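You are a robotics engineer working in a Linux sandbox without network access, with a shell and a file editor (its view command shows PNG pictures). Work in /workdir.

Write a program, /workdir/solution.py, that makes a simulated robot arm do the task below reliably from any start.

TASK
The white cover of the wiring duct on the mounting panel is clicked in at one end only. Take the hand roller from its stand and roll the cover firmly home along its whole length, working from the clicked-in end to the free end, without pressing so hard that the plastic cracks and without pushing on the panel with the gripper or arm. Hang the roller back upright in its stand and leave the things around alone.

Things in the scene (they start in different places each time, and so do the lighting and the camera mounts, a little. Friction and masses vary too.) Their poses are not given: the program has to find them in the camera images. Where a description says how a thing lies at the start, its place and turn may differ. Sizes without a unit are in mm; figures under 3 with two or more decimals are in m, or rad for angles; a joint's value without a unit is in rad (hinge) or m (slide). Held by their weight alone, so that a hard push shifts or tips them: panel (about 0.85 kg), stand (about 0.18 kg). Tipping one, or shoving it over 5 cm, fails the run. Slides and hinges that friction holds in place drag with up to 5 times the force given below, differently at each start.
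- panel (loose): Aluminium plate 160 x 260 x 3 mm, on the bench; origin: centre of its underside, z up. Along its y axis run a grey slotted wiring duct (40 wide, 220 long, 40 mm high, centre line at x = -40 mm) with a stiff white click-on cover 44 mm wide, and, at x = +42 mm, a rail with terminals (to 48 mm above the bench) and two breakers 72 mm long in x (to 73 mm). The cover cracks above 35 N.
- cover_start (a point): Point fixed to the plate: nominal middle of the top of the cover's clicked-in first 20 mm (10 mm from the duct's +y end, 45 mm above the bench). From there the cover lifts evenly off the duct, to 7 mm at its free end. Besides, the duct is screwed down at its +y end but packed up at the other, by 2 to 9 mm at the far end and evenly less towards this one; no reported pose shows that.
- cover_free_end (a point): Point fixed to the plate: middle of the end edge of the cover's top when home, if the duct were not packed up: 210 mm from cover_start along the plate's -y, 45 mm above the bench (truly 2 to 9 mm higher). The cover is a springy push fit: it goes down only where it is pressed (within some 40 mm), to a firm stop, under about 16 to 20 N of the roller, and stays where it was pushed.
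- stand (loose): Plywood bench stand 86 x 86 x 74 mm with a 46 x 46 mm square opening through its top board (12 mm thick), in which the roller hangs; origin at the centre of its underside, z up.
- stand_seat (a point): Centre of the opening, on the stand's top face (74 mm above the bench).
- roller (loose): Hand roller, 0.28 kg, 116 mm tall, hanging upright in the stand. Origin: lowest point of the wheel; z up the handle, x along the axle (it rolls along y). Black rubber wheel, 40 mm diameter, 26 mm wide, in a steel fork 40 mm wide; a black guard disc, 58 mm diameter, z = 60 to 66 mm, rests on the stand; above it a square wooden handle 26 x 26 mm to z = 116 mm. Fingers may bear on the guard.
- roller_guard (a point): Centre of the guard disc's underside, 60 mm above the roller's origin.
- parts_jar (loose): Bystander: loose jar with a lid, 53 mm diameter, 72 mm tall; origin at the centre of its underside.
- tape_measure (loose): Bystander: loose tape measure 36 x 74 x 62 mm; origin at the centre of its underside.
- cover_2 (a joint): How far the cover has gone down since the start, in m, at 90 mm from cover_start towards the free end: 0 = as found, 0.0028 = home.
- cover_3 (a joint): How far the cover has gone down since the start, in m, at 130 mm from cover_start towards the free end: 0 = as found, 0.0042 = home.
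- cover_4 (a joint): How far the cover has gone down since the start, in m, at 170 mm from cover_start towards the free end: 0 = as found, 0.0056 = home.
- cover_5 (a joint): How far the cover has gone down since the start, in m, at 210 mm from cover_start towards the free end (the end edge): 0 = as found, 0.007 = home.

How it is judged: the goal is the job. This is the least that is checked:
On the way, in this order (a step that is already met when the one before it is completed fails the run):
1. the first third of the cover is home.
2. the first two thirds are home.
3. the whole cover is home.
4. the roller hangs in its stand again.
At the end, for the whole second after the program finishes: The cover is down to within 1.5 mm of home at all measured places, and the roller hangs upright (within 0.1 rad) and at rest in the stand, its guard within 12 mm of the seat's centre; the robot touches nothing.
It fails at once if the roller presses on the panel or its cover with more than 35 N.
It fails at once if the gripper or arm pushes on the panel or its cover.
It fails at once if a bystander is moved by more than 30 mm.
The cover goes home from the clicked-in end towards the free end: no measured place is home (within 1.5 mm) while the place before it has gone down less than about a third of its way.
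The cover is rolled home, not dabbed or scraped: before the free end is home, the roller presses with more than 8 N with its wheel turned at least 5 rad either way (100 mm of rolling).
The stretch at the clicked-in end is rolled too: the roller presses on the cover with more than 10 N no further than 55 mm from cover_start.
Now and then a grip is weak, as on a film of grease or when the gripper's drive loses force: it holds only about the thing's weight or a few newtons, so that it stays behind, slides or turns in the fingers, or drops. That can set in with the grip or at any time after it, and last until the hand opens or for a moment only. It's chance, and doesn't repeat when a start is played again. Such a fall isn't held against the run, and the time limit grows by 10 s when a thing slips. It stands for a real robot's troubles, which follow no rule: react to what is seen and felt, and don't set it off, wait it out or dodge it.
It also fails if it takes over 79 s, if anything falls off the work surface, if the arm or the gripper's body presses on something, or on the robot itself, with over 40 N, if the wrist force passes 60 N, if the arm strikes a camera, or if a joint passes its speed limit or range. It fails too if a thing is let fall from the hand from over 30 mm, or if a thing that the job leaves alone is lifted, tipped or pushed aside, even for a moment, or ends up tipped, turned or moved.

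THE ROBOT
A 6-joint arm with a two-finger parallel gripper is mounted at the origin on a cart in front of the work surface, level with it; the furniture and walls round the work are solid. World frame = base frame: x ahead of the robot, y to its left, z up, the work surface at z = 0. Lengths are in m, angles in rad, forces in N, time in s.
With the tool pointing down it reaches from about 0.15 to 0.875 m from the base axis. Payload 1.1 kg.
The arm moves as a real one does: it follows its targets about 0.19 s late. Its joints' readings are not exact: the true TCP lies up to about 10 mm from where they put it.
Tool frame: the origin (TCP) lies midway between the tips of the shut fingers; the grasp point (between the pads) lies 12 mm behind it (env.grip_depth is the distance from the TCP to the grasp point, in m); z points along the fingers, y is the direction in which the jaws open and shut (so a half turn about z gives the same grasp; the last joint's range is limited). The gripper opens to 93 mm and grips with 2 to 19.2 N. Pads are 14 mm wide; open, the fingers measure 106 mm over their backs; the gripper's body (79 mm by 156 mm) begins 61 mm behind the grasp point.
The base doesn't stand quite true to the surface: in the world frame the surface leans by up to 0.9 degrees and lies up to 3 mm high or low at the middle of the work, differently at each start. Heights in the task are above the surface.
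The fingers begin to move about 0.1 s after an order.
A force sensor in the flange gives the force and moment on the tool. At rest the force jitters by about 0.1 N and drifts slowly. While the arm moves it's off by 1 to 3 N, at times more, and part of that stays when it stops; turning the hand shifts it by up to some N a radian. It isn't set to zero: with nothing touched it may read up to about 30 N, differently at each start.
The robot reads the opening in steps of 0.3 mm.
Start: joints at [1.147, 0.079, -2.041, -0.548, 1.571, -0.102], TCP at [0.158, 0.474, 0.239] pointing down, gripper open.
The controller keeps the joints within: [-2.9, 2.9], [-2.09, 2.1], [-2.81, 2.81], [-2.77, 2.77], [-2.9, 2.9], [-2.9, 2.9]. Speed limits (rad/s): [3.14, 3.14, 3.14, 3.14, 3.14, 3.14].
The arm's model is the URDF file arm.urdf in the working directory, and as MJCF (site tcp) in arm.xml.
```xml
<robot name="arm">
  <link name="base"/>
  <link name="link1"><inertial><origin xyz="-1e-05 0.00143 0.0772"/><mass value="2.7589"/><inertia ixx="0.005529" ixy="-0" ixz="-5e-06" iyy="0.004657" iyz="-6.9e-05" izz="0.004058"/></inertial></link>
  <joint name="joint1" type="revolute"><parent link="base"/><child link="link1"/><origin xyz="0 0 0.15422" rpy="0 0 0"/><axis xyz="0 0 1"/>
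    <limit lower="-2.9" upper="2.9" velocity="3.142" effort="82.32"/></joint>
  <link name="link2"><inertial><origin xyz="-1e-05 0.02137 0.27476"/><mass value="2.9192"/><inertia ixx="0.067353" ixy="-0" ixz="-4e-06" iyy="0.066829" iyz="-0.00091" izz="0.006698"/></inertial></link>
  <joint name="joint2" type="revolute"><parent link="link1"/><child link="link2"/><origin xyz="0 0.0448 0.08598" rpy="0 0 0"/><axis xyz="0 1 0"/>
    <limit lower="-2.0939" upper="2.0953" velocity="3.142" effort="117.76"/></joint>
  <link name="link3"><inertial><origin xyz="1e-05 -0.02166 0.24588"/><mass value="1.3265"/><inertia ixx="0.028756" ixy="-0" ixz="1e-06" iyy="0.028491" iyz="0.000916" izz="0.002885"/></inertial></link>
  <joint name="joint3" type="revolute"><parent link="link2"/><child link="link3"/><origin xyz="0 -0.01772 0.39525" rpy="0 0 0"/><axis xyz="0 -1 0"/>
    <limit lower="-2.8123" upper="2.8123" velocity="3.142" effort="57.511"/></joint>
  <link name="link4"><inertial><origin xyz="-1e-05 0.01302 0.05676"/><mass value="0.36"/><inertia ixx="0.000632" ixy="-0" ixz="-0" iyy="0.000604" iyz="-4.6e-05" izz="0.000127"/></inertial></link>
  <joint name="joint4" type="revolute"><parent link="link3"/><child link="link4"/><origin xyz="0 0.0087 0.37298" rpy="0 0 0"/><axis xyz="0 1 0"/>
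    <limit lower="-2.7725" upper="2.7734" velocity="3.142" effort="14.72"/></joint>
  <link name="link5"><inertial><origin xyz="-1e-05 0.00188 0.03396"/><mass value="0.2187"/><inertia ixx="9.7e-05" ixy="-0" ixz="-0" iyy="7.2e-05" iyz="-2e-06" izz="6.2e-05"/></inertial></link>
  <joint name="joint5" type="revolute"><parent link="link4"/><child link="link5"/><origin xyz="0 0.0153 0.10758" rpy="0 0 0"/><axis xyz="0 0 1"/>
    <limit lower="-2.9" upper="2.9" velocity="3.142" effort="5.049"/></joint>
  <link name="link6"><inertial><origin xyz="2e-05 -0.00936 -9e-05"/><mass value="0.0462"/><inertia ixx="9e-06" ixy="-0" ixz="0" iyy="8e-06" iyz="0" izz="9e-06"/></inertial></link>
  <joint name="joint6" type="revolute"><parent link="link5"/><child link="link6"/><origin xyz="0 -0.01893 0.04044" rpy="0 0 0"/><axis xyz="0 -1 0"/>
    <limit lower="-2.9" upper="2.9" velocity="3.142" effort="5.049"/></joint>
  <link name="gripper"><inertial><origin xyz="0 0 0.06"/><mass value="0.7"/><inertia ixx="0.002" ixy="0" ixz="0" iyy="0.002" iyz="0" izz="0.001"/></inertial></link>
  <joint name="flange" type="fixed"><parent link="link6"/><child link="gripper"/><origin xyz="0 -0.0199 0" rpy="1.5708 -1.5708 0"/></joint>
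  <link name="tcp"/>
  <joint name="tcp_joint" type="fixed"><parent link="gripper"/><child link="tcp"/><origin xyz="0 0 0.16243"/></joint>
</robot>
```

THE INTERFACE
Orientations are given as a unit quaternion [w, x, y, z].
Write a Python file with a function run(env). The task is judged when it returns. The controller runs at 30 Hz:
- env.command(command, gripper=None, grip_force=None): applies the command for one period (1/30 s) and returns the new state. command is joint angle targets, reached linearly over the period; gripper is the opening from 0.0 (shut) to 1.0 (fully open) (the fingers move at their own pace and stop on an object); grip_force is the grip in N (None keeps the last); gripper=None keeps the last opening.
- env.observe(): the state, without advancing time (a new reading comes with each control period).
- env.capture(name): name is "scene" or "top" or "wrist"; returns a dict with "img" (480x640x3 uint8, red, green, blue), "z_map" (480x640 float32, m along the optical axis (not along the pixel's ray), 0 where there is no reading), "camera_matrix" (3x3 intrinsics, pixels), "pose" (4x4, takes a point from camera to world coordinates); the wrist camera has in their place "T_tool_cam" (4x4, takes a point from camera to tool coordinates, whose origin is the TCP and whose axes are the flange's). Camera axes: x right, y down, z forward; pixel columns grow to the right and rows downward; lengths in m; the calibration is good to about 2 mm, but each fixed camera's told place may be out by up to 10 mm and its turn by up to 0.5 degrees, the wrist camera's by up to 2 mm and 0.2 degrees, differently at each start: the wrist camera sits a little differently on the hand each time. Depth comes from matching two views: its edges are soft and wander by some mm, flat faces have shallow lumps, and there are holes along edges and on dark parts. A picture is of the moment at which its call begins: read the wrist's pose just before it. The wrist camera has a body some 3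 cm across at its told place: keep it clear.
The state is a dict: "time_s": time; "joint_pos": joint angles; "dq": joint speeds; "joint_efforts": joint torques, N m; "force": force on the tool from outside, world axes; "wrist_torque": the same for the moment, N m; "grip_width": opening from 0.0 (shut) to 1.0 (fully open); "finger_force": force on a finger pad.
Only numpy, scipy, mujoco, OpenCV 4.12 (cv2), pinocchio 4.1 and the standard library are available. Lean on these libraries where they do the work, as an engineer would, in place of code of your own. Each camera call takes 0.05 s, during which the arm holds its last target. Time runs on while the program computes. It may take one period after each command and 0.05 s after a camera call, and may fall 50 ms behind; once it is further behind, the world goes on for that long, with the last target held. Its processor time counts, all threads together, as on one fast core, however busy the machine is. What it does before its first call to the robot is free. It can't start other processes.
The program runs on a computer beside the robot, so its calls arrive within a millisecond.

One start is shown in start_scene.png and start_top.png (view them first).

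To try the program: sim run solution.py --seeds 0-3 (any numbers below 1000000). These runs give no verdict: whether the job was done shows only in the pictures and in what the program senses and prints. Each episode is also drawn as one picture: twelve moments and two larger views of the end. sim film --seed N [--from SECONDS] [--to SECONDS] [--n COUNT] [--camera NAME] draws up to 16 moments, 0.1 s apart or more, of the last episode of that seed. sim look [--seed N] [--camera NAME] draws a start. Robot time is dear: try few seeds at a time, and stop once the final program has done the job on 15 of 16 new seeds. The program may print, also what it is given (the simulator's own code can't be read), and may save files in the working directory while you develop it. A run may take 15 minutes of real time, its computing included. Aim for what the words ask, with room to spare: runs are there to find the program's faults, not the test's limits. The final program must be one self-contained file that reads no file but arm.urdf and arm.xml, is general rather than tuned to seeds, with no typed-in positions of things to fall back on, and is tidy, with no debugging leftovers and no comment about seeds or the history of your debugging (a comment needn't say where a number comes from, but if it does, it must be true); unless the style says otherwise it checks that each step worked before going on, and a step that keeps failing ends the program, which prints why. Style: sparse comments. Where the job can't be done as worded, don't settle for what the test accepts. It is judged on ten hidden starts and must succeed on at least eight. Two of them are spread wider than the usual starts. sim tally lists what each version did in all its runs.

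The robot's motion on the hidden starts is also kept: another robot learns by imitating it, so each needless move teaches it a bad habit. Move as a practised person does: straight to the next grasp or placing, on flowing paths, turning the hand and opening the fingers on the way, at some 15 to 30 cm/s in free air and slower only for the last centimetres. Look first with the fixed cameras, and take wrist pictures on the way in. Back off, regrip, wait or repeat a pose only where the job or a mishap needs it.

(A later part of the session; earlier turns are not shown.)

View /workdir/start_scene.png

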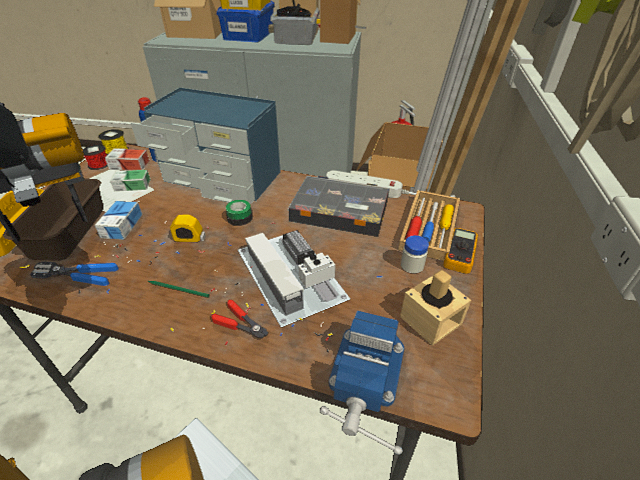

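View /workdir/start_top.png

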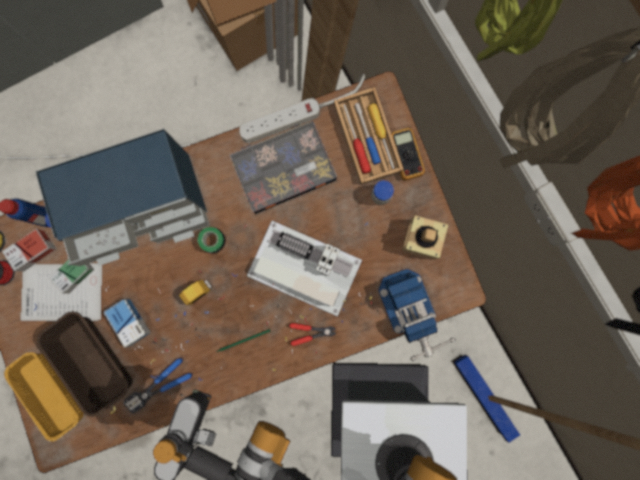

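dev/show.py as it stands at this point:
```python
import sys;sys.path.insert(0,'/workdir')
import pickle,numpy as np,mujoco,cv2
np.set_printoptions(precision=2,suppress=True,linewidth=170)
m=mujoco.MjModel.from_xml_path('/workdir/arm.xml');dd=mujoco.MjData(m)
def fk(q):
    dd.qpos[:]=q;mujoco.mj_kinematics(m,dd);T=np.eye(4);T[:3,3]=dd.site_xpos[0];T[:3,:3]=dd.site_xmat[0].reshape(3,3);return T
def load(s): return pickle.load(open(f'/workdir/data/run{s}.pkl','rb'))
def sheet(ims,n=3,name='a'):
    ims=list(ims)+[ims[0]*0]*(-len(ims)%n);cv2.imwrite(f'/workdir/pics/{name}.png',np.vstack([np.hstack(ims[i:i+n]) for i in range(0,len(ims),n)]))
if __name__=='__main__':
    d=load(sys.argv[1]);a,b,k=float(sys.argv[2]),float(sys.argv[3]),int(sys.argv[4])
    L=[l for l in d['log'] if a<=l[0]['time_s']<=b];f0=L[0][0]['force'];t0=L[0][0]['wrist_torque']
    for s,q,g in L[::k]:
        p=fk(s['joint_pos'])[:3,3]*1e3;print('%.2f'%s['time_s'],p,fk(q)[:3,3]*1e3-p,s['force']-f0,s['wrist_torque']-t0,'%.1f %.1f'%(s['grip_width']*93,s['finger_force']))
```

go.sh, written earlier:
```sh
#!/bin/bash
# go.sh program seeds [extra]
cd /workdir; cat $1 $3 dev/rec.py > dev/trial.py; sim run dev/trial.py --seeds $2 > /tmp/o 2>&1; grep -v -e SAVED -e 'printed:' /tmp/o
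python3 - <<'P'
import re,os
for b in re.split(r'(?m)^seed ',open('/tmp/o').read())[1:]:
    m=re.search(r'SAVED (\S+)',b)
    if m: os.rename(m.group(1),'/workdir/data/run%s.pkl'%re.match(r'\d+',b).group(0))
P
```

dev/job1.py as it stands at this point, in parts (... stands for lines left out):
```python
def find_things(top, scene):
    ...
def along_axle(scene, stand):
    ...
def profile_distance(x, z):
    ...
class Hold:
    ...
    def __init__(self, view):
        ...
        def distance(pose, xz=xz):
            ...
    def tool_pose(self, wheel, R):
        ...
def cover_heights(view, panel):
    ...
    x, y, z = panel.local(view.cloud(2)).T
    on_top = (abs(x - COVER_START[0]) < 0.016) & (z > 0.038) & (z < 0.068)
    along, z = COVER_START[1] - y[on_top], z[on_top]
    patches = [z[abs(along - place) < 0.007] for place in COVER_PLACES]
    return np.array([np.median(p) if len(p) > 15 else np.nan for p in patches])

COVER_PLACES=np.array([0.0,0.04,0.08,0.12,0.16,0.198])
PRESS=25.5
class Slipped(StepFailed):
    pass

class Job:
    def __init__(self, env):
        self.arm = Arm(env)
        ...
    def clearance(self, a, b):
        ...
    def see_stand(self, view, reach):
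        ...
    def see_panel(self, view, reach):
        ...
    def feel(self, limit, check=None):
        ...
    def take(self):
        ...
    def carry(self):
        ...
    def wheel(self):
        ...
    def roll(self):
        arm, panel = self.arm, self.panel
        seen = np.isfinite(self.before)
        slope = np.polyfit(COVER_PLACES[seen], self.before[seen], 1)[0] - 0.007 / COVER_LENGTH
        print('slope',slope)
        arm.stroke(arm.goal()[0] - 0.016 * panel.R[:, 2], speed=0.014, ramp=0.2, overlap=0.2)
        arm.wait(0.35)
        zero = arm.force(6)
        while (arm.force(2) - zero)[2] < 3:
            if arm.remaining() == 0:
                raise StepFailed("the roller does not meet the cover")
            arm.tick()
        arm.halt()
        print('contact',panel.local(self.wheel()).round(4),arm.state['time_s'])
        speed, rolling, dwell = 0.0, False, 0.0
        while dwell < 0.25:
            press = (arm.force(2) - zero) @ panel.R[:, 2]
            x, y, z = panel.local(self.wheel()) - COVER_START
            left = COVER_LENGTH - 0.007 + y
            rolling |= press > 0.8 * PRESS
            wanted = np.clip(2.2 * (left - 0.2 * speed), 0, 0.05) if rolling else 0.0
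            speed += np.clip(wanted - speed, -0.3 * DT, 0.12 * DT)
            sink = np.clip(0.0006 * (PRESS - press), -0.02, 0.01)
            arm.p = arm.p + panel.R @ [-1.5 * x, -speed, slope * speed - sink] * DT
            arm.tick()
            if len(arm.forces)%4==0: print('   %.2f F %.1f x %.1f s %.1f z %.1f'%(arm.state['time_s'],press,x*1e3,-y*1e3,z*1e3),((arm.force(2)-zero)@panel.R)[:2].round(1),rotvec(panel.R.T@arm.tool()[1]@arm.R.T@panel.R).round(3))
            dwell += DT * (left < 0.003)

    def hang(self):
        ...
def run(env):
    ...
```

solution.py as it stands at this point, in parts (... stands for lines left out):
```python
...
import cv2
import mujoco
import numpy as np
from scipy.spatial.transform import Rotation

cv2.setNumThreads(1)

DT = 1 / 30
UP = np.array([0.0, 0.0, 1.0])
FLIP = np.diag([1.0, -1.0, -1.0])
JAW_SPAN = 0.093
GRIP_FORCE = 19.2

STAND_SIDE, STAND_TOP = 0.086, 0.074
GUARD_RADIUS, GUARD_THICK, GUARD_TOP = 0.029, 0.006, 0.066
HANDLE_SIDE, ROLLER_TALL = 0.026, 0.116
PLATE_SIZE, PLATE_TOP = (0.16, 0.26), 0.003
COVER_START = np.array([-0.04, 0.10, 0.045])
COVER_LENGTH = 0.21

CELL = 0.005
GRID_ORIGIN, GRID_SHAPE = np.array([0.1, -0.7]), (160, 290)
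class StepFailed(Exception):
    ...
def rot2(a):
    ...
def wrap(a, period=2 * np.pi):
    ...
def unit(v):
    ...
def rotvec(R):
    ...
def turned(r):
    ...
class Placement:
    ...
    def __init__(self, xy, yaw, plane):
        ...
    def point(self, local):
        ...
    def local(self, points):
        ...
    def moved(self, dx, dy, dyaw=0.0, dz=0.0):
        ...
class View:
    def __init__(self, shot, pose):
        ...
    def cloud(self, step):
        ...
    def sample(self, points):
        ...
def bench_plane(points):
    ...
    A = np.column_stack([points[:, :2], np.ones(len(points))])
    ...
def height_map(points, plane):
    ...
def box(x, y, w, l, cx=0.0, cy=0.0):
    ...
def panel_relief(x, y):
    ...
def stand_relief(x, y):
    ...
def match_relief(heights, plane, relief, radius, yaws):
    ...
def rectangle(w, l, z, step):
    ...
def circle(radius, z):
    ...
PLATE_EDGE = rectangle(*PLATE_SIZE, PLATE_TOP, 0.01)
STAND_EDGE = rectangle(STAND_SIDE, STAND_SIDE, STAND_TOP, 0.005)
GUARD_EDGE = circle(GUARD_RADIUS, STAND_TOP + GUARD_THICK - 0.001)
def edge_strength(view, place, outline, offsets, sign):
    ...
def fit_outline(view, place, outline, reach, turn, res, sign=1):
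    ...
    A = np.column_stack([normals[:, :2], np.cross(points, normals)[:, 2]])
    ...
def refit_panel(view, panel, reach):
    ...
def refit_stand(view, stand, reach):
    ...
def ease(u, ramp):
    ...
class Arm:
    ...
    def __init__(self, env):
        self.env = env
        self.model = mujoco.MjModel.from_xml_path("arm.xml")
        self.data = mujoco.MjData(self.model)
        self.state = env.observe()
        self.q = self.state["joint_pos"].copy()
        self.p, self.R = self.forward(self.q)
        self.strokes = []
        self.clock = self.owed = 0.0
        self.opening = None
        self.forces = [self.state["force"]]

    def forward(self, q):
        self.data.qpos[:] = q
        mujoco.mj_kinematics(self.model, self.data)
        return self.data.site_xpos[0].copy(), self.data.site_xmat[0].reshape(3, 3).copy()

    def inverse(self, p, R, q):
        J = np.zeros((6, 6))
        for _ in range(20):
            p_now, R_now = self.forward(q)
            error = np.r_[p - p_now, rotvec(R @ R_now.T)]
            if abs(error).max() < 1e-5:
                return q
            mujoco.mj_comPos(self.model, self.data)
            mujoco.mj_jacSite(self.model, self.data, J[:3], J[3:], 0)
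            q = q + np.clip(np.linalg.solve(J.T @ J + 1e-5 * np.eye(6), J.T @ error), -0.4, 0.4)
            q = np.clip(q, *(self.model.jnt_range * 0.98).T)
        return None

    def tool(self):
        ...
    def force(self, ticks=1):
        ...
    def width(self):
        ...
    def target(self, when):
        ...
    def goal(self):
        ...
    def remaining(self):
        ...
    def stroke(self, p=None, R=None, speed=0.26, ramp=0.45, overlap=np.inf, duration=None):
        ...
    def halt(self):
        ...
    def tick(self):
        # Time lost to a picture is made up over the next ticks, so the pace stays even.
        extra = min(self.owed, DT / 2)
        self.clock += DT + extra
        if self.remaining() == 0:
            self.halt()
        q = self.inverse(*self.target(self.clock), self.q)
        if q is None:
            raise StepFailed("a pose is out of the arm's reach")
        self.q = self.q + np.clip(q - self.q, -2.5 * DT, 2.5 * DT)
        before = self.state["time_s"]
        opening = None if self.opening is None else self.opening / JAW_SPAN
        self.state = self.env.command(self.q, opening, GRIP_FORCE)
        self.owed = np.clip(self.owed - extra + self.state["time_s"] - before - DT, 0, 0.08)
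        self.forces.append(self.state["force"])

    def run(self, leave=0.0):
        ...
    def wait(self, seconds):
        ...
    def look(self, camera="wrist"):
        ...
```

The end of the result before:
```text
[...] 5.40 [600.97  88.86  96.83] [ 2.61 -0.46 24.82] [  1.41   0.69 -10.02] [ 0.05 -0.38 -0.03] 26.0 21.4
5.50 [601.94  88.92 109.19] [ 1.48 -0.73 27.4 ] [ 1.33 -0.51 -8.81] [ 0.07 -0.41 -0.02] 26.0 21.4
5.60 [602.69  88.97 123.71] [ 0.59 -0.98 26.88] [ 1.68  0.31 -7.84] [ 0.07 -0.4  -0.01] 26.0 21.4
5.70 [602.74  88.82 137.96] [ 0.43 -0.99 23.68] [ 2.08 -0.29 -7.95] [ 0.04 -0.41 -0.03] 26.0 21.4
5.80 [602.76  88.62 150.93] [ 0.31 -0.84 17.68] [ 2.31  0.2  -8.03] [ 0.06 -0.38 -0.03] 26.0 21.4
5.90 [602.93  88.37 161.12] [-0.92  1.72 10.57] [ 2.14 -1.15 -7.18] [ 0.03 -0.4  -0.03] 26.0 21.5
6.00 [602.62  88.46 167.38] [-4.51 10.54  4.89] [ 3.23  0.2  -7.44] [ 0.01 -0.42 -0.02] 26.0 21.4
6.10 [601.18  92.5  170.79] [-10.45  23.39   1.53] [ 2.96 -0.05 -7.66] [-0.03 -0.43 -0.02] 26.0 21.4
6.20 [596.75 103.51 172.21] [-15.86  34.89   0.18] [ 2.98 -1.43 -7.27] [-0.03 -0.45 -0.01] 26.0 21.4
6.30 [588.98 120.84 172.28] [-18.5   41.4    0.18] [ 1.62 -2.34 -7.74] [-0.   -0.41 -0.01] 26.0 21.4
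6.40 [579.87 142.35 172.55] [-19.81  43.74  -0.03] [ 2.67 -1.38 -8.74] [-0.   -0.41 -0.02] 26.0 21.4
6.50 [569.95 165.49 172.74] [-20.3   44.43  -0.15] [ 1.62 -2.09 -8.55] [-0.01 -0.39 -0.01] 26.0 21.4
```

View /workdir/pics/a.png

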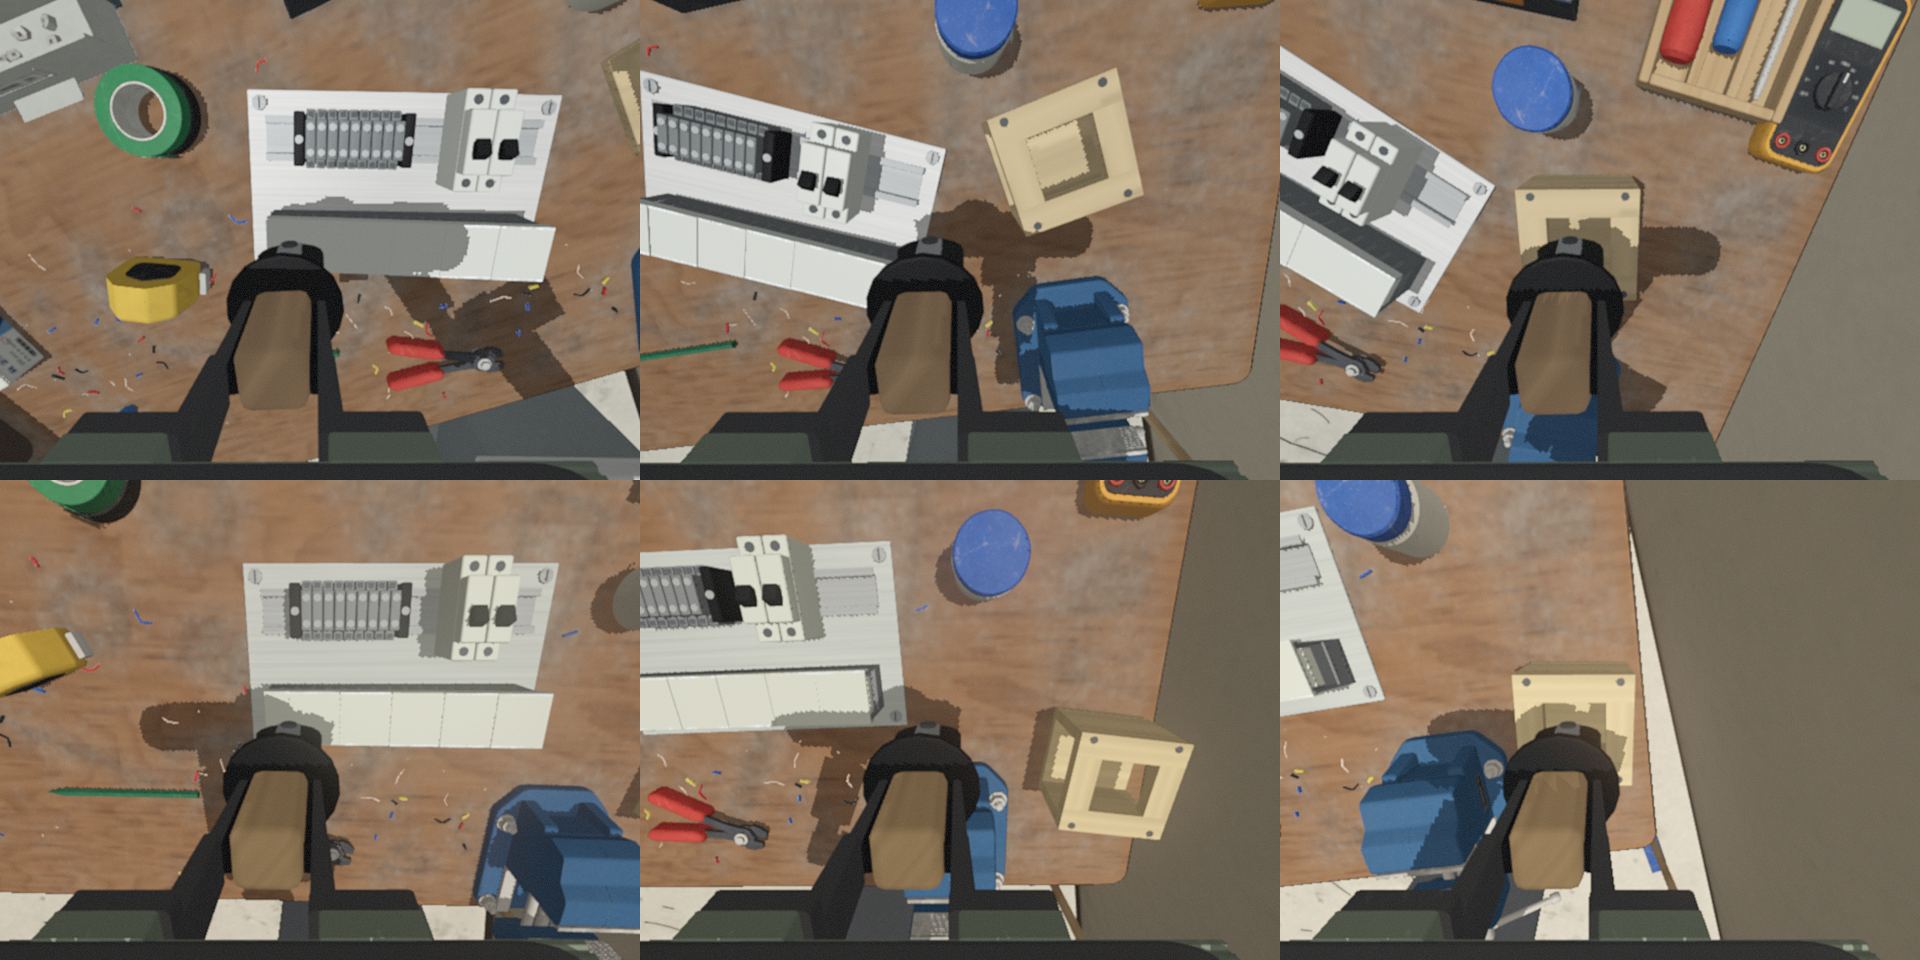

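```bash
cd /workdir/dev; cat > v6.py <<'E'
from show import *
from v1sol import *
def views(d):
    return [View(c,c['pose'] if n!='wrist' else fk(s['joint_pos'])@c['T_tool_cam']) for n,s,c in d['shots']]
if __name__=='__main__':
  im=np.zeros((1000,1400,3),np.uint8)
  for r,k in enumerate((0,1)):
    d=load(k);V=views(d);_,panel,_=find_things(V[0],V[1])
    for i,col in ((4,(255,100,100)),(5,(255,255,255)),(6,(0,255,0)),(7,(0,0,255))):
        p2,s=refit_panel(V[i],panel,.025 if i==4 else .008);print(i,p2.xy*1e3,'%.4f'%p2.yaw,s)
        if i==4:panel=p2
        x,y,z=p2.local(V[i].cloud(1)).T;m=(abs(x+.04)<.012)&(abs(y)<.13)
        for a,b in zip(y[m],z[m]): cv2.circle(im,(int((.12-a)*5500),int(r*500+480-(b-.042)*24000)),0,col)
    # stiffness
    L=d['log'];t=np.array([l[0]['time_s'] for l in L]);q=np.array([l[0]['joint_pos'] for l in L]);qc=np.array([l[1] for l in L]);F=np.array([l[0]['force'] for l in L]);M=np.array([l[0]['wrist_torque'] for l in L]);E=np.array([l[0]['joint_efforts'] for l in L])
    t0=(8.5,9.2)[r];z=(t>t0-.2)&(t<t0);F=F-F[z].mean(0)
    qd=np.column_stack([np.interp(t-.185+1/60*0,t,qc[:,j]) for j in range(6)])
    tau=[]
    for qq,f in zip(q,F):
        T=fk(qq);mujoco.mj_comPos(m_:=__import__('show').m,dd);J=np.zeros((3,6));mujoco.mj_jac(m_,dd,J,None,T[:3,3]+T[:3,2]*.065,7);tau.append(J.T@f)
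    tau=np.array(tau)
    for i in np.nonzero((t>t0)&(t<t0+6.3))[0][::12]:print('%.1f'%t[i],(q-qd)[i]*1e3,tau[i],E[i]-E[z].mean(0))
  cv2.imwrite('../pics/a.png',im)
E
python3 v6.py | grep -v face
```

View /workdir/pics/a.png

```text
4 [509.03 304.49] 0.0081 0.5119047619047619
5 [507.62 307.9 ] 0.0075 0.5595238095238095
6 [507.58 303.9 ] -0.0065 0.5357142857142857
7 [508.21 302.42] -0.0078 0.47619047619047616
8.5 [-0.04 -0.17  0.07  0.01 -0.05  0.  ] [ 0.28  0.06  0.3  -0.17  0.14  0.  ] [ 0.01 -0.03 -0.03  0.01 -0.01  0.01]
8.9 [ 1.09 -3.78  2.49 -2.35  3.06  0.05] [ 2.01 -7.21  3.42 -1.    0.84 -0.  ] [-1.59  7.18 -2.37  1.13 -0.62 -0.01]
9.3 [ 1.75 -5.85  5.92 -4.12  4.26 -0.16] [  2.17 -10.1    5.19  -1.65   0.92  -0.  ] [-2.05  9.76 -5.11  1.65 -0.8   0.04]
9.7 [ 1.81 -6.93  7.86 -5.55  4.51 -0.2 ] [  2.09 -11.76   6.25  -2.06   0.9   -0.  ] [-2.14 11.57 -6.33  2.12 -0.85  0.04]
10.1 [ 3.52 -6.   10.19 -9.29  5.09 -0.26] [  2.13 -13.96   9.47  -3.57   1.03  -0.  ] [-5.22  8.27 -9.06  3.23 -0.95 -0.16]
10.5 [ 3.46 -4.88 12.22 -9.7   2.83  0.81] [  1.34 -13.7    9.86  -3.83   0.72   0.  ] [-3.97  8.57 -9.53  3.53 -0.58 -0.15]
10.9 [  3.21  -4.78  14.06 -11.88   4.27   1.06] [  1.7  -12.4   10.93  -4.54   1.01   0.  ] [ -4.31   8.46 -11.19   4.34  -0.85  -0.2 ]
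11.3 [  2.36  -5.53  15.12 -12.48   0.34   1.16] [  0.44 -14.06  11.34  -4.62   0.39   0.  ] [ -2.74  10.32 -11.84   4.54  -0.16  -0.22]
11.7 [  2.84  -5.04  17.29 -14.98   2.84   1.28] [  0.38 -14.07  13.93  -5.96   0.54   0.  ] [ -3.48  10.16 -13.54   5.35  -0.59  -0.23]
12.1 [  1.76  -6.02  17.75 -15.13  -0.77   1.36] [ -0.29 -14.89  13.69  -5.8    0.15   0.  ] [ -2.24  11.98 -13.91   5.42   0.01  -0.24]
12.5 [  3.06  -5.7   19.21 -16.7    3.85   1.27] [  1.77 -15.23  15.35  -6.61   1.28   0.  ] [ -3.76  12.26 -14.98   5.92  -0.74  -0.23]
12.9 [  2.07  -6.46  18.99 -16.35   0.79   1.38] [  0.18 -15.52  14.63  -6.26   0.43   0.  ] [ -2.68  13.25 -14.94   5.84  -0.27  -0.25]
13.3 [  3.5   -5.93  19.76 -17.29   5.19   1.42] [  1.79 -15.03  14.83  -6.4    1.31   0.  ] [ -4.11  13.26 -15.48   6.11  -0.95  -0.26]
13.7 [  3.17  -6.29  19.47 -16.66   3.89   1.84] [  1.34 -15.45  15.13  -6.52   1.09   0.  ] [ -3.52  13.94 -15.19   5.95  -0.79  -0.24]
14.1 [  4.17  -5.77  19.64 -16.99   6.18   2.06] [  2.06 -14.79  14.85  -6.42   1.5    0.  ] [ -4.05  13.78 -15.26   6.01  -1.12  -0.24]
14.5 [  3.62  -5.94  19.11 -16.79   5.91   1.7 ] [  1.53 -15.1   15.    -6.48   1.23   0.  ] [ -3.84  13.82 -15.05   5.92  -1.11  -0.25]
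4 [534.14 233.86] 0.4276 0.7380952380952381
5 [533.48 236.51] 0.4263 0.5833333333333334
6 [533.39 231.87] 0.4133 0.7380952380952381
7 [533.51 229.23] 0.4085 0.39285714285714285
9.2 [-0.03 -0.15  0.3  -0.01 -0.05  0.01] [-0.05 -0.27  0.46 -0.21 -0.01  0.  ] [ 0.   -0.07  0.01  0.    0.   -0.  ]
9.6 [ 0.33 -3.99  2.75 -1.81  0.49  0.09] [ 0.53 -7.47  2.98 -0.84  0.15 -0.  ] [-0.42  6.82 -2.64  0.82 -0.1  -0.02]
10.0 [ 0.38 -5.83  5.76 -4.07  0.5   0.18] [  0.73 -10.46   4.5   -1.38   0.22  -0.  ] [-0.65  8.88 -4.71  1.55 -0.1  -0.04]
10.4 [ 2.42 -4.49  8.43 -6.87  2.39  0.  ] [  0.97 -11.69   6.88  -2.52   0.44  -0.  ] [-3.92  6.18 -6.67  2.46 -0.44 -0.23]
10.8 [ 3.28 -3.37 10.2  -8.79  2.07  0.66] [  1.57 -11.04   7.89  -3.1    0.82   0.  ] [-3.71  5.87 -7.81  3.08 -0.34 -0.12]
11.2 [  4.71  -4.46  11.78 -10.05   6.84   0.87] [  2.26 -12.09   8.7   -3.45   1.19   0.  ] [-5.08  7.23 -9.    3.55 -1.12 -0.15]
11.6 [  3.32  -4.57  13.   -11.31   2.6    0.76] [  0.96 -12.22   9.39  -3.8    0.57   0.  ] [-3.68  7.64 -9.87  3.94 -0.44 -0.14]
12.0 [  4.99  -5.2   13.95 -12.04   7.53   0.99] [  1.79 -13.3   10.83  -4.45   1.06   0.  ] [ -5.1    8.44 -10.6    4.23  -1.23  -0.17]
12.4 [  3.49  -5.16  14.77 -12.88   4.3    1.1 ] [  1.66 -13.78  11.2   -4.6    0.98   0.  ] [ -4.06   8.58 -11.2    4.49  -0.77  -0.18]
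12.8 [  5.2   -5.87  14.23 -13.77   8.44   1.26] [  2.61 -14.63  12.07  -4.98   1.49   0.  ] [ -5.26   9.67 -10.37   4.81  -1.37  -0.22]
13.2 [  4.43  -7.41  12.33 -14.44   8.78   1.54] [  3.26 -13.06  11.17  -4.64   1.81   0.  ] [-5.65 13.06 -9.03  5.02 -1.51 -0.25]
13.6 [  5.24  -8.93  12.04 -13.75   7.93   1.6 ] [  2.28 -14.26  11.09  -4.51   1.27   0.  ] [-5.17 14.45 -8.98  4.91 -1.23 -0.27]
14.0 [  5.62  -9.33  11.62 -13.41   9.45   2.42] [  3.52 -14.99  10.5   -4.15   1.82   0.  ] [-6.02 15.14 -8.7   4.69 -1.56 -0.31]
14.4 [  5.64  -9.01  11.16 -13.07   9.48   1.9 ] [  3.43 -14.15  10.15  -4.02   1.78   0.  ] [-5.71 14.22 -8.37  4.58 -1.58 -0.25]
14.8 [  5.14  -8.69  11.   -12.86   9.38   1.59] [  3.12 -14.24  10.23  -4.04   1.63   0.  ] [-5.51 13.95 -8.19  4.5  -1.58 -0.25]
15.2 [  4.96  -8.71  11.14 -11.74   9.09   1.55] [  3.12 -13.9    9.92  -3.91   1.62   0.  ] [-5.38 11.09 -8.02  4.51 -1.54 -0.27]
```

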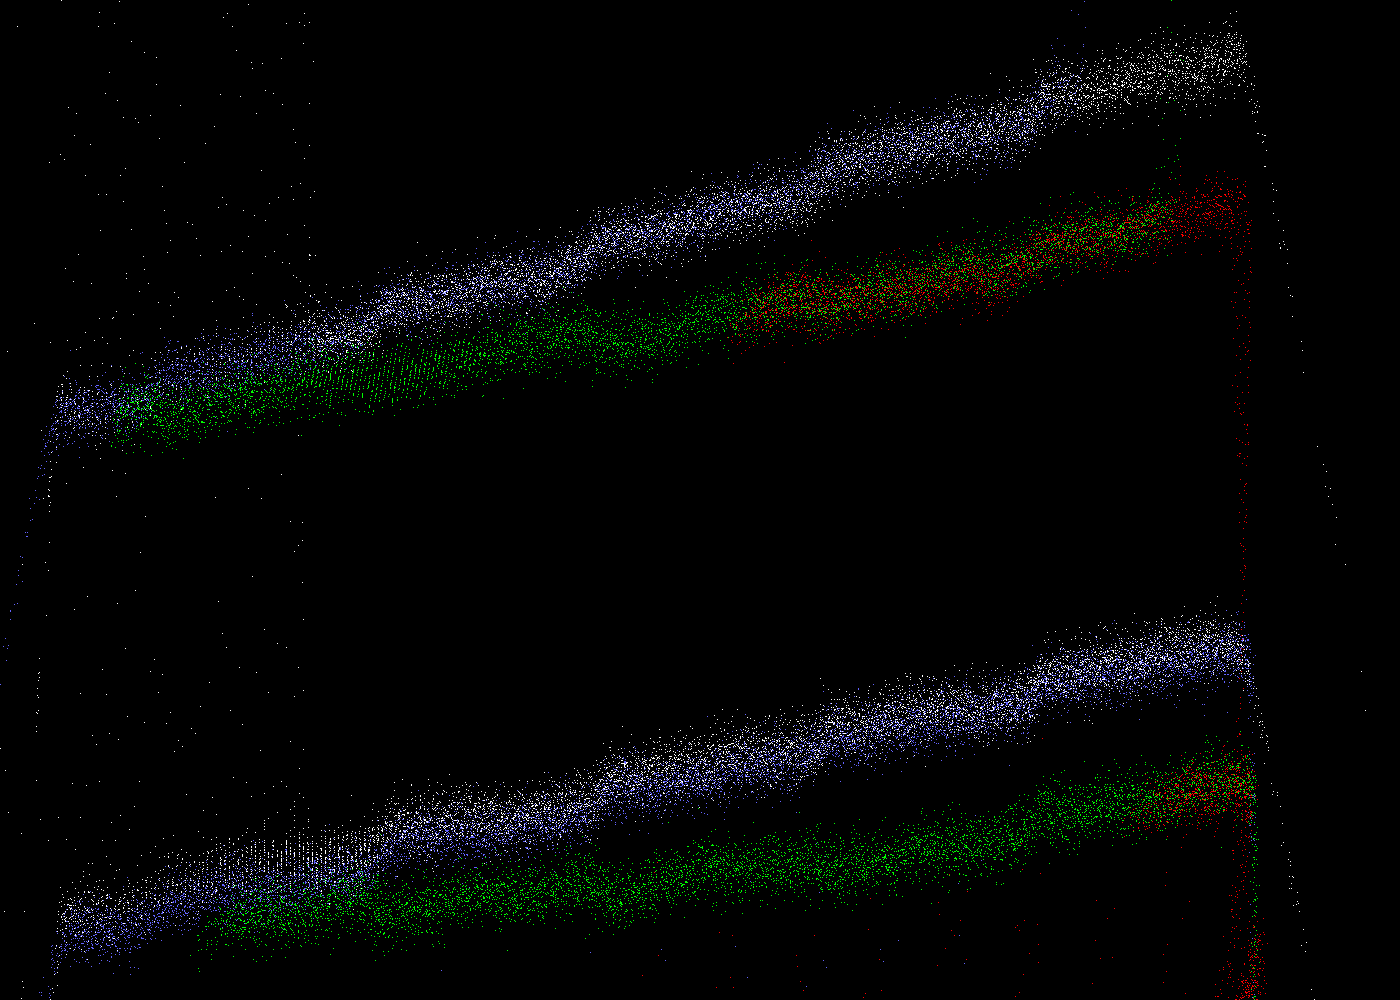

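```bash
cd /workdir; python3 - <<'E'
s=open('dev/base.py').read()
s=s.replace('''GRIP_FORCE = 19.2
''','''GRIP_FORCE = 19.2
JOINT_STIFFNESS = np.array([1150.0, 1600.0, 800.0, 370.0, 180.0, 140.0])
''')
s=s.replace('''        self.opening = None
''','''        self.opening = None
        self.load = np.zeros(6)
''')
s=s.replace('''        J = np.zeros((6, 6))
        for _ in range(20):''','''        for _ in range(20):''')
s=s.replace('''            mujoco.mj_comPos(self.model, self.data)
            mujoco.mj_jacSite(self.model, self.data, J[:3], J[3:], 0)
''','''            J = self.jacobian(q)
''')
s=s.replace('''    def inverse(''','''    def jacobian(self, q):
        J = np.zeros((6, 6))
        self.forward(q)
        mujoco.mj_comPos(self.model, self.data)
        mujoco.mj_jacSite(self.model, self.data, J[:3], J[3:], 0)
        return J

    def inverse(''')
s=s.replace('''        self.state = self.env.command(self.q, opening''','''        give = self.jacobian(self.q).T @ self.load / JOINT_STIFFNESS
        self.state = self.env.command(self.q - give, opening''')
open('dev/base.py','w').write(s)
s=open('dev/job1.py').read()
a=s.index("        speed, rolling, dwell");b=s.index("    def hang")
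s=s[:a]+'''        arm.p = np.r_[arm.p[:2], arm.tool()[0][2]]
        speed, rolling, dwell, trim, last = 0.0, False, 0.0, np.zeros(2), 0.0
        checks=[0.1,0.175]
        t0=arm.clock
        while dwell < 0.15:
            share = ease((arm.clock - t0) / 0.5, 0.4)
            push = panel.R @ [0, 3.0*speed/0.045 if dwell==0 else 0, PRESS * share]
            arm.load = np.r_[push, np.cross(arm.R @ self.hold.origin, push)]
            press = (arm.force(2) - zero) @ panel.R[:, 2]
            x, y, z = self.panel.local(self.wheel()) - COVER_START
            left = COVER_LENGTH + y
            rolling |= press > 0.75 * PRESS
            wanted = np.clip(3 * (left - 0.2 * speed), 0.008 * (left > 0.0015), 0.045) if rolling else 0.0
            speed += np.clip(wanted - speed, -0.3 * DT, 0.1 * DT)
            error = (PRESS - press) * (arm.clock - t0 > 0.6)
            sink = np.clip(0.00075 * error + 0.00005 * (error - last) / DT, -0.03, 0.012)
            last = error
            arm.p = arm.p + panel.R @ [-1.0 * x, -speed, slope * speed - sink] * DT
            arm.tick()
            if checks and -y > checks[0]:
                checks.pop(0)
                view = arm.look()
                self.hold = Hold(view)
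                self.see_panel(view, 0.006)
            if VERB and len(arm.forces)%4==0: print('   %.2f F %.1f x %.1f s %.1f z %.1f'%(arm.state['time_s'],press,x*1e3,-y*1e3,z*1e3),((arm.force(2)-zero)@panel.R)[:2].round(1),rotvec(panel.R.T@arm.tool()[1]@arm.R.T@panel.R).round(3))
            dwell += DT * (left < 0.001)
        load = arm.load
        for share in np.linspace(1, 0, 8):
            arm.load = share * load
            arm.tick()

'''+s[b:]
s=s.replace("PRESS=25.5","PRESS=25\nVERB=True")
open('dev/job1.py','w').write(s)
E
cat dev/base.py dev/job1.py > dev/v1sol.py; dev/go.sh dev/v1sol.py 1-2 | grep -v face
```

```text
seed 1: ran (22.77 s, 0.22 s of it while the program computed)
  peaks (forces smoothed over 0.04 s; joint_speed as a share of its limit): {'wrist_N': 26.78, 'joint_speed': 0.22}
      stand [  8.4 -14.5  25. ] 0.257 1.0
      stand [-0.6 -0.8 -0. ] 0.255 0.85
      guard [-2.   1.3 -0. ] 0.6041666666666666 [-0.0007  0.0048  0.1662]
    touch True [ 0.0003 -0.0002  0.0777] 4.9167
    0.026034407216494845 20.391963716198802
      hold [-1.3 -0.1 64.7] tilt 0.013 slide -0.0013 fit 0.93 [0.0007 0.0001] 0.56
      panel [  6.3 -17.9  23.9] 0.428 0.75 [44.2 46.2 48.6 51.  53.2 55.3]
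      hold [-1.2 -0.2 64.8] tilt 0.012 slide -0.0012 fit 0.90 [0.0006 0.0002] 0.58
      panel [-0.8  3.1 -1.1] 0.413 0.54 [44.9 47.  49.1 51.5 53.3 55.8]
    slope 0.02145153444569204
    contact [-0.0394  0.0961  0.044 ] 9.3833
       9.42 F 4.6 x 0.6 s 3.9 z -1.0 [-2.7  0.3] [ 0.001 -0.003  0.   ]
       9.55 F 9.6 x 1.1 s 3.6 z -1.1 [-3.4  0. ] [ 0.001 -0.004  0.   ]
       9.68 F 11.3 x 1.0 s 3.6 z -1.1 [-2.8  0. ] [ 0.001 -0.003  0.   ]
       9.82 F 15.4 x 0.7 s 3.6 z -1.2 [-1.6  0.2] [ 0.001 -0.002  0.   ]
       9.95 F 21.5 x 0.4 s 3.6 z -1.4 [-0.8  0.5] [ 0.001 -0.001  0.   ]
       10.08 F 24.9 x 0.3 s 3.7 z -1.4 [0.1 0.6] [ 0.001 -0.001  0.   ]
       10.22 F 27.6 x 0.2 s 4.2 z -1.5 [0.3 1.5] [ 0.001 -0.001  0.002]
       10.35 F 26.8 x 0.1 s 7.3 z -1.4 [0.4 1.3] [ 0.    -0.001  0.001]
       10.48 F 24.9 x -0.2 s 13.9 z -1.6 [1.8 1.2] [-0.003  0.     0.   ]
       10.62 F 24.2 x -0.4 s 19.0 z -1.6 [1.8 2. ] [-0.002  0.001  0.001]
       10.75 F 25.3 x -0.5 s 24.9 z -1.4 [0.6 2. ] [-0.002  0.001  0.001]
       10.88 F 26.0 x -0.5 s 30.8 z -1.3 [0.3 2.5] [-0.002  0.001  0.001]
       11.02 F 26.5 x -0.5 s 36.6 z -1.2 [-0.3  2.5] [-0.001  0.002  0.001]
       11.15 F 26.9 x -0.6 s 41.0 z -1.0 [-0.8  5.5] [0.003 0.002 0.002]
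       11.28 F 26.4 x -0.7 s 46.8 z -0.8 [-0.9  3.5] [0.001 0.002 0.002]
       11.42 F 26.0 x -0.7 s 55.1 z -0.7 [-1.   1.8] [-0.002  0.003  0.001]
       11.55 F 26.1 x -0.8 s 60.7 z -0.6 [-1.8  1.8] [-0.002  0.003  0.001]
       11.68 F 26.1 x -0.9 s 66.6 z -0.5 [-2.9  1.8] [-0.002  0.003  0.001]
       11.82 F 26.2 x -0.9 s 72.5 z -0.3 [-2.9  2.7] [-0.001  0.004  0.001]
       11.95 F 27.7 x -1.0 s 76.7 z -0.1 [-3.8  5.8] [0.004 0.004 0.002]
       12.08 F 27.1 x -1.1 s 82.2 z 0.0 [-3.6  5.4] [0.004 0.005 0.003]
       12.22 F 26.7 x -1.1 s 89.0 z 0.2 [-3.   2.4] [-0.002  0.005  0.002]
       12.35 F 26.2 x -1.3 s 96.7 z 0.2 [-3.3  1.9] [-0.002  0.006  0.001]
      hold [-1.2 -0.3 64.7] tilt 0.014 slide -0.0013 fit 0.85 [0.0004 0.0003] 0.54
      panel [ 1.  -1.5  0. ] 0.428 0.51 [44.8 45.4 46.5 50.7 53.5 55.6]
       12.53 F 27.6 x -2.4 s 100.3 z 0.5 [-3.7  2.5] [-0.001  0.006  0.001]
       12.67 F 28.5 x -2.6 s 107.0 z 0.7 [-4.2  4.2] [0.001 0.007 0.002]
       12.80 F 29.0 x -2.7 s 110.4 z 0.9 [-5.5  6.3] [0.004 0.007 0.003]
       12.93 F 27.1 x -2.9 s 115.7 z 1.0 [-3.8  6.3] [0.004 0.008 0.003]
       13.07 F 25.9 x -3.1 s 121.6 z 1.2 [-4.5  5.6] [0.004 0.009 0.003]
       13.20 F 22.7 x -3.3 s 129.6 z 1.5 [-3.4  1. ] [-0.003  0.011  0.001]
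       13.33 F 23.1 x -3.3 s 136.2 z 1.4 [-4.1  2.6] [-0.001  0.011  0.001]
       13.47 F 24.8 x -2.9 s 141.8 z 1.5 [-6.   3.5] [0.    0.01  0.001]
       13.60 F 27.0 x -2.4 s 146.2 z 1.7 [-7.3  6. ] [0.004 0.01  0.002]
       13.73 F 26.7 x -2.2 s 151.5 z 1.9 [-7.6  6.8] [0.005 0.01  0.003]
       13.87 F 26.2 x -2.1 s 157.4 z 2.0 [-7.1  6.4] [0.005 0.011 0.003]
       14.00 F 26.4 x -2.0 s 163.5 z 2.2 [-7.6  5.4] [0.004 0.011 0.003]
       14.13 F 24.5 x -2.1 s 172.1 z 2.4 [-6.4  1.6] [-0.002  0.012  0.001]
      hold [-3.6 -0.2 64.4] tilt 0.045 slide -0.0015 fit 0.85 [0.0004 0.0002] 0.52
      panel [-0.5 -1.2  0.3] 0.428 0.48 [44.6 45.1 46.  46.9 48.3 53.8]
       14.32 F 25.8 x -3.8 s 178.3 z 2.4 [-7.9  4.5] [0.001 0.012 0.001]
       14.45 F 26.4 x -3.5 s 181.8 z 2.6 [-8.7  7.1] [0.005 0.011 0.002]
       14.58 F 22.8 x -2.7 s 186.2 z 2.7 [-5.2  7.4] [0.006 0.01  0.003]
       14.72 F 25.2 x -2.3 s 191.9 z 2.8 [-6.4  6.5] [0.006 0.01  0.003]
       14.85 F 25.8 x -2.0 s 197.4 z 2.9 [-7.   6.1] [0.006 0.01  0.003]
       14.98 F 26.1 x -1.9 s 201.8 z 3.0 [-7.6  5.5] [0.005 0.011 0.003]
       15.12 F 25.9 x -1.8 s 205.2 z 3.1 [-7.7  3.5] [0.004 0.011 0.002]
       15.25 F 23.8 x -1.7 s 208.3 z 3.2 [-6.4  1.6] [0.002 0.012 0.002]
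       15.38 F 22.2 x -1.7 s 210.8 z 3.2 [-5.1 -1.3] [-0.001  0.012  0.001]
      hold [-3.1 -0.3 64.6] tilt 0.039 slide -0.0013 fit 0.91 [0.0005 0.0003] 0.54
      panel [ 0.5 -2.2  0.3] 0.44 0.7 [ nan 45.2 45.9 47.  47.8 48.6]
    drop [nan 1.8 3.2 4.5 5.5 7.2]
      hold [-2.9 -0.3 64.7] tilt 0.035 slide -0.0013 fit 0.93 [0.0005 0.0003] 0.58
      stand [-0.1 -0.2 -0.2] 0.257 0.68
    hang True [ 0.0007 -0.0007  0.013 ] 20.1833
      stand [0.1 0.  0.2] 0.257 0.79
      guard [ 0.2 -0.9  0. ] 0.5833333333333334
seed 2: ran (21.73 s, 0.22 s of it while the program computed)
  peaks (forces smoothed over 0.04 s; joint_speed as a share of its limit): {'wrist_N': 25.98, 'joint_speed': 0.2}
      stand [-1.  -5.8 -2.1] 0.011 0.78
      stand [-0.8  0.7 -0.5] 0.009 0.97
      guard [ 0.2 -0.1  0. ] 0.4791666666666667 [-0.0003  0.0025  0.173 ]
    touch True [0.0002 0.     0.0784] 4.55
    0.02576875 21.669070230564103
      hold [-0.2  1.7 65.4] tilt 0.002 slide -0.0006 fit 0.90 [ 0.0004 -0.0017] 0.46
      panel [-2.3 -3.1 -2.8] 0.258 0.54 [44.8 47.2 50.  52.5  nan  nan]
      hold [-1.1  1.6 65.5] tilt 0.009 slide -0.0005 fit 0.91 [ 0.0008 -0.0016] 0.52
      panel [-0.2  2.6 -0. ] 0.257 0.55 [45.1 47.5 49.9 52.4 55.1 57.7]
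    slope 0.030032578921172164
    contact [-0.0394  0.0966  0.0442] 8.65
       8.75 F 9.1 x 0.9 s 2.9 z -0.9 [-4.3 -0.1] [ 0.003 -0.003  0.001]
       8.88 F 10.1 x 0.8 s 2.7 z -0.9 [-3.4  0.1] [ 0.003 -0.003  0.001]
       9.02 F 11.3 x 0.5 s 2.8 z -1.0 [-1.9  0.4] [ 0.003 -0.002  0.001]
       9.15 F 16.3 x 0.3 s 2.9 z -1.1 [-0.2  0.8] [ 0.002 -0.001  0.001]
       9.28 F 20.5 x 0.1 s 3.0 z -1.1 [0.9 0.8] [ 0.002 -0.001  0.001]
       9.42 F 22.6 x 0.0 s 3.0 z -1.2 [0.9 1. ] [ 0.002 -0.001  0.001]
       9.55 F 25.6 x 0.1 s 3.4 z -1.2 [0.1 1.7] [ 0.002 -0.001  0.002]
       9.68 F 28.5 x 0.2 s 5.7 z -1.2 [0.1 2.1] [ 0.002 -0.001  0.002]
       9.82 F 27.3 x 0.2 s 12.1 z -1.4 [0.  1.1] [-0.003 -0.001  0.001]
       9.95 F 24.2 x -0.0 s 17.3 z -1.3 [1.1 2.2] [-0.002 -0.     0.001]
       10.08 F 25.5 x 0.0 s 23.3 z -1.1 [1.4 2.6] [-0.002 -0.     0.001]
       10.22 F 24.6 x 0.0 s 29.2 z -0.9 [1.  2.2] [-0.002 -0.     0.001]
       10.35 F 24.5 x 0.0 s 35.1 z -0.7 [1.4 2.8] [-0.002 -0.     0.001]
       10.48 F 24.1 x -0.1 s 39.9 z -0.4 [1.8 5.9] [0.002 0.    0.001]
       10.62 F 24.0 x -0.0 s 45.5 z -0.3 [1.7 3.8] [ 0.001 -0.     0.002]
       10.75 F 26.6 x 0.2 s 53.4 z -0.1 [1.2 2.6] [-0.002 -0.001  0.001]
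       10.88 F 25.8 x 0.1 s 59.1 z 0.0 [0.3 2.2] [-0.002 -0.     0.001]
       11.02 F 25.2 x 0.1 s 65.1 z 0.2 [1.1 2.5] [-0.002 -0.     0.001]
       11.15 F 25.4 x 0.0 s 71.1 z 0.4 [1.1 3.4] [-0.002 -0.     0.001]
       11.28 F 23.9 x -0.1 s 75.6 z 0.7 [1.6 6.8] [0.003 0.    0.002]
       11.42 F 23.4 x -0.1 s 81.1 z 0.9 [2.  5.8] [ 0.003 -0.     0.002]
       11.55 F 25.2 x 0.1 s 87.5 z 1.1 [0.7 3. ] [-0.    -0.001  0.002]
       11.68 F 25.8 x 0.1 s 95.2 z 1.2 [0.5 2.2] [-0.002 -0.     0.001]
      hold [ 0.4  1.8 65.3] tilt -0.005 slide -0.0007 fit 0.89 [ 0.0003 -0.0018] 0.48
      panel [ 0.2 -1.9  0. ] 0.256 0.52 [45.  46.1 47.7 52.2 55.1 57.7]
       11.82 F 26.2 x 0.1 s 101.1 z 1.4 [1.3 2.4] [-0.002 -0.     0.001]
       12.00 F 25.5 x 1.4 s 106.7 z 1.9 [1.8 3.9] [ 0.    -0.     0.001]
       12.13 F 23.2 x 1.2 s 110.1 z 2.1 [2.7 6.4] [0.003 0.    0.002]
       12.27 F 23.6 x 1.2 s 115.4 z 2.2 [3.1 5.7] [ 0.004 -0.     0.002]
       12.40 F 24.4 x 1.2 s 121.2 z 2.4 [2.2 6.6] [ 0.004 -0.001  0.002]
       12.53 F 26.0 x 1.3 s 128.7 z 2.7 [1.3 0.6] [-0.003 -0.001  0.001]
       12.67 F 24.8 x 1.2 s 135.6 z 2.7 [1.7 2.1] [-0.002 -0.001  0.001]
       12.80 F 24.7 x 1.1 s 141.3 z 2.9 [2.9 4. ] [-0.    -0.001  0.001]
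       12.93 F 24.2 x 1.0 s 145.8 z 3.2 [2.8 6.4] [ 0.004 -0.002  0.002]
       13.07 F 23.3 x 0.9 s 151.1 z 3.4 [3.5 6.8] [ 0.004 -0.002  0.002]
       13.20 F 24.8 x 0.9 s 156.9 z 3.5 [2.8 6.6] [ 0.005 -0.002  0.002]
       13.33 F 25.1 x 0.9 s 163.1 z 3.7 [2.6 6.1] [ 0.004 -0.002  0.002]
       13.47 F 25.5 x 0.9 s 171.6 z 4.0 [2.2 1.5] [-0.003 -0.002  0.001]
      hold [ 0.8  1.8 65.3] tilt -0.010 slide -0.0007 fit 0.90 [ 0.0003 -0.0018] 0.4
      panel [ 0.1 -1.1  0.2] 0.257 0.58 [44.6 45.8 46.8 48.3 51.  56.1]
       13.65 F 24.6 x 1.1 s 176.1 z 3.9 [3.2 4.5] [ 0.001 -0.003  0.001]
       13.78 F 24.3 x 1.0 s 181.5 z 4.1 [3.6 6.5] [ 0.004 -0.003  0.002]
       13.92 F 24.5 x 1.0 s 186.1 z 4.3 [3.6 7.1] [ 0.005 -0.003  0.003]
       14.05 F 24.8 x 0.9 s 191.8 z 4.4 [2.9 6.6] [ 0.005 -0.003  0.003]
       14.18 F 25.3 x 0.8 s 197.3 z 4.6 [3.6 6.2] [ 0.005 -0.003  0.003]
       14.32 F 24.8 x 0.8 s 201.6 z 4.7 [3.7 6.3] [ 0.005 -0.003  0.003]
       14.45 F 24.9 x 0.7 s 205.1 z 4.9 [3.7 3.9] [ 0.004 -0.004  0.002]
       14.58 F 24.5 x 0.6 s 208.6 z 5.0 [3.4 1.1] [-0.001 -0.003  0.001]
       14.72 F 21.4 x 0.2 s 212.0 z 4.7 [ 5.6 -3.1] [-0.005 -0.002 -0.   ]
      hold [ 1.5  1.2 65.5] tilt -0.018 slide -0.0005 fit 0.90 [ 0.0002 -0.0012] 0.48
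      panel [ 0.8 -2.2 -0.2] 0.253 0.39 [44.9 45.5 47.1 48.3 49.6 50.9]
    drop [0.2 1.9 2.8 4.1 5.5 6.8]
      hold [ 0.2  1.3 65.4] tilt -0.003 slide -0.0006 fit 0.93 [ 0.0003 -0.0013] 0.54
      stand [ 0.1  0.  -0.1] 0.012 0.66
    hang True [ 0.0006 -0.      0.013 ] 19.15
      stand [-0.2  0.1  0.1] 0.012 0.93
      guard [ 0.5  0.2 -0. ] 0.4791666666666667
seed 1 drawn, picture: /workdir/pics/film_22_1.png
seed 2 drawn, picture: /workdir/pics/film_22_2.png
2 run
```

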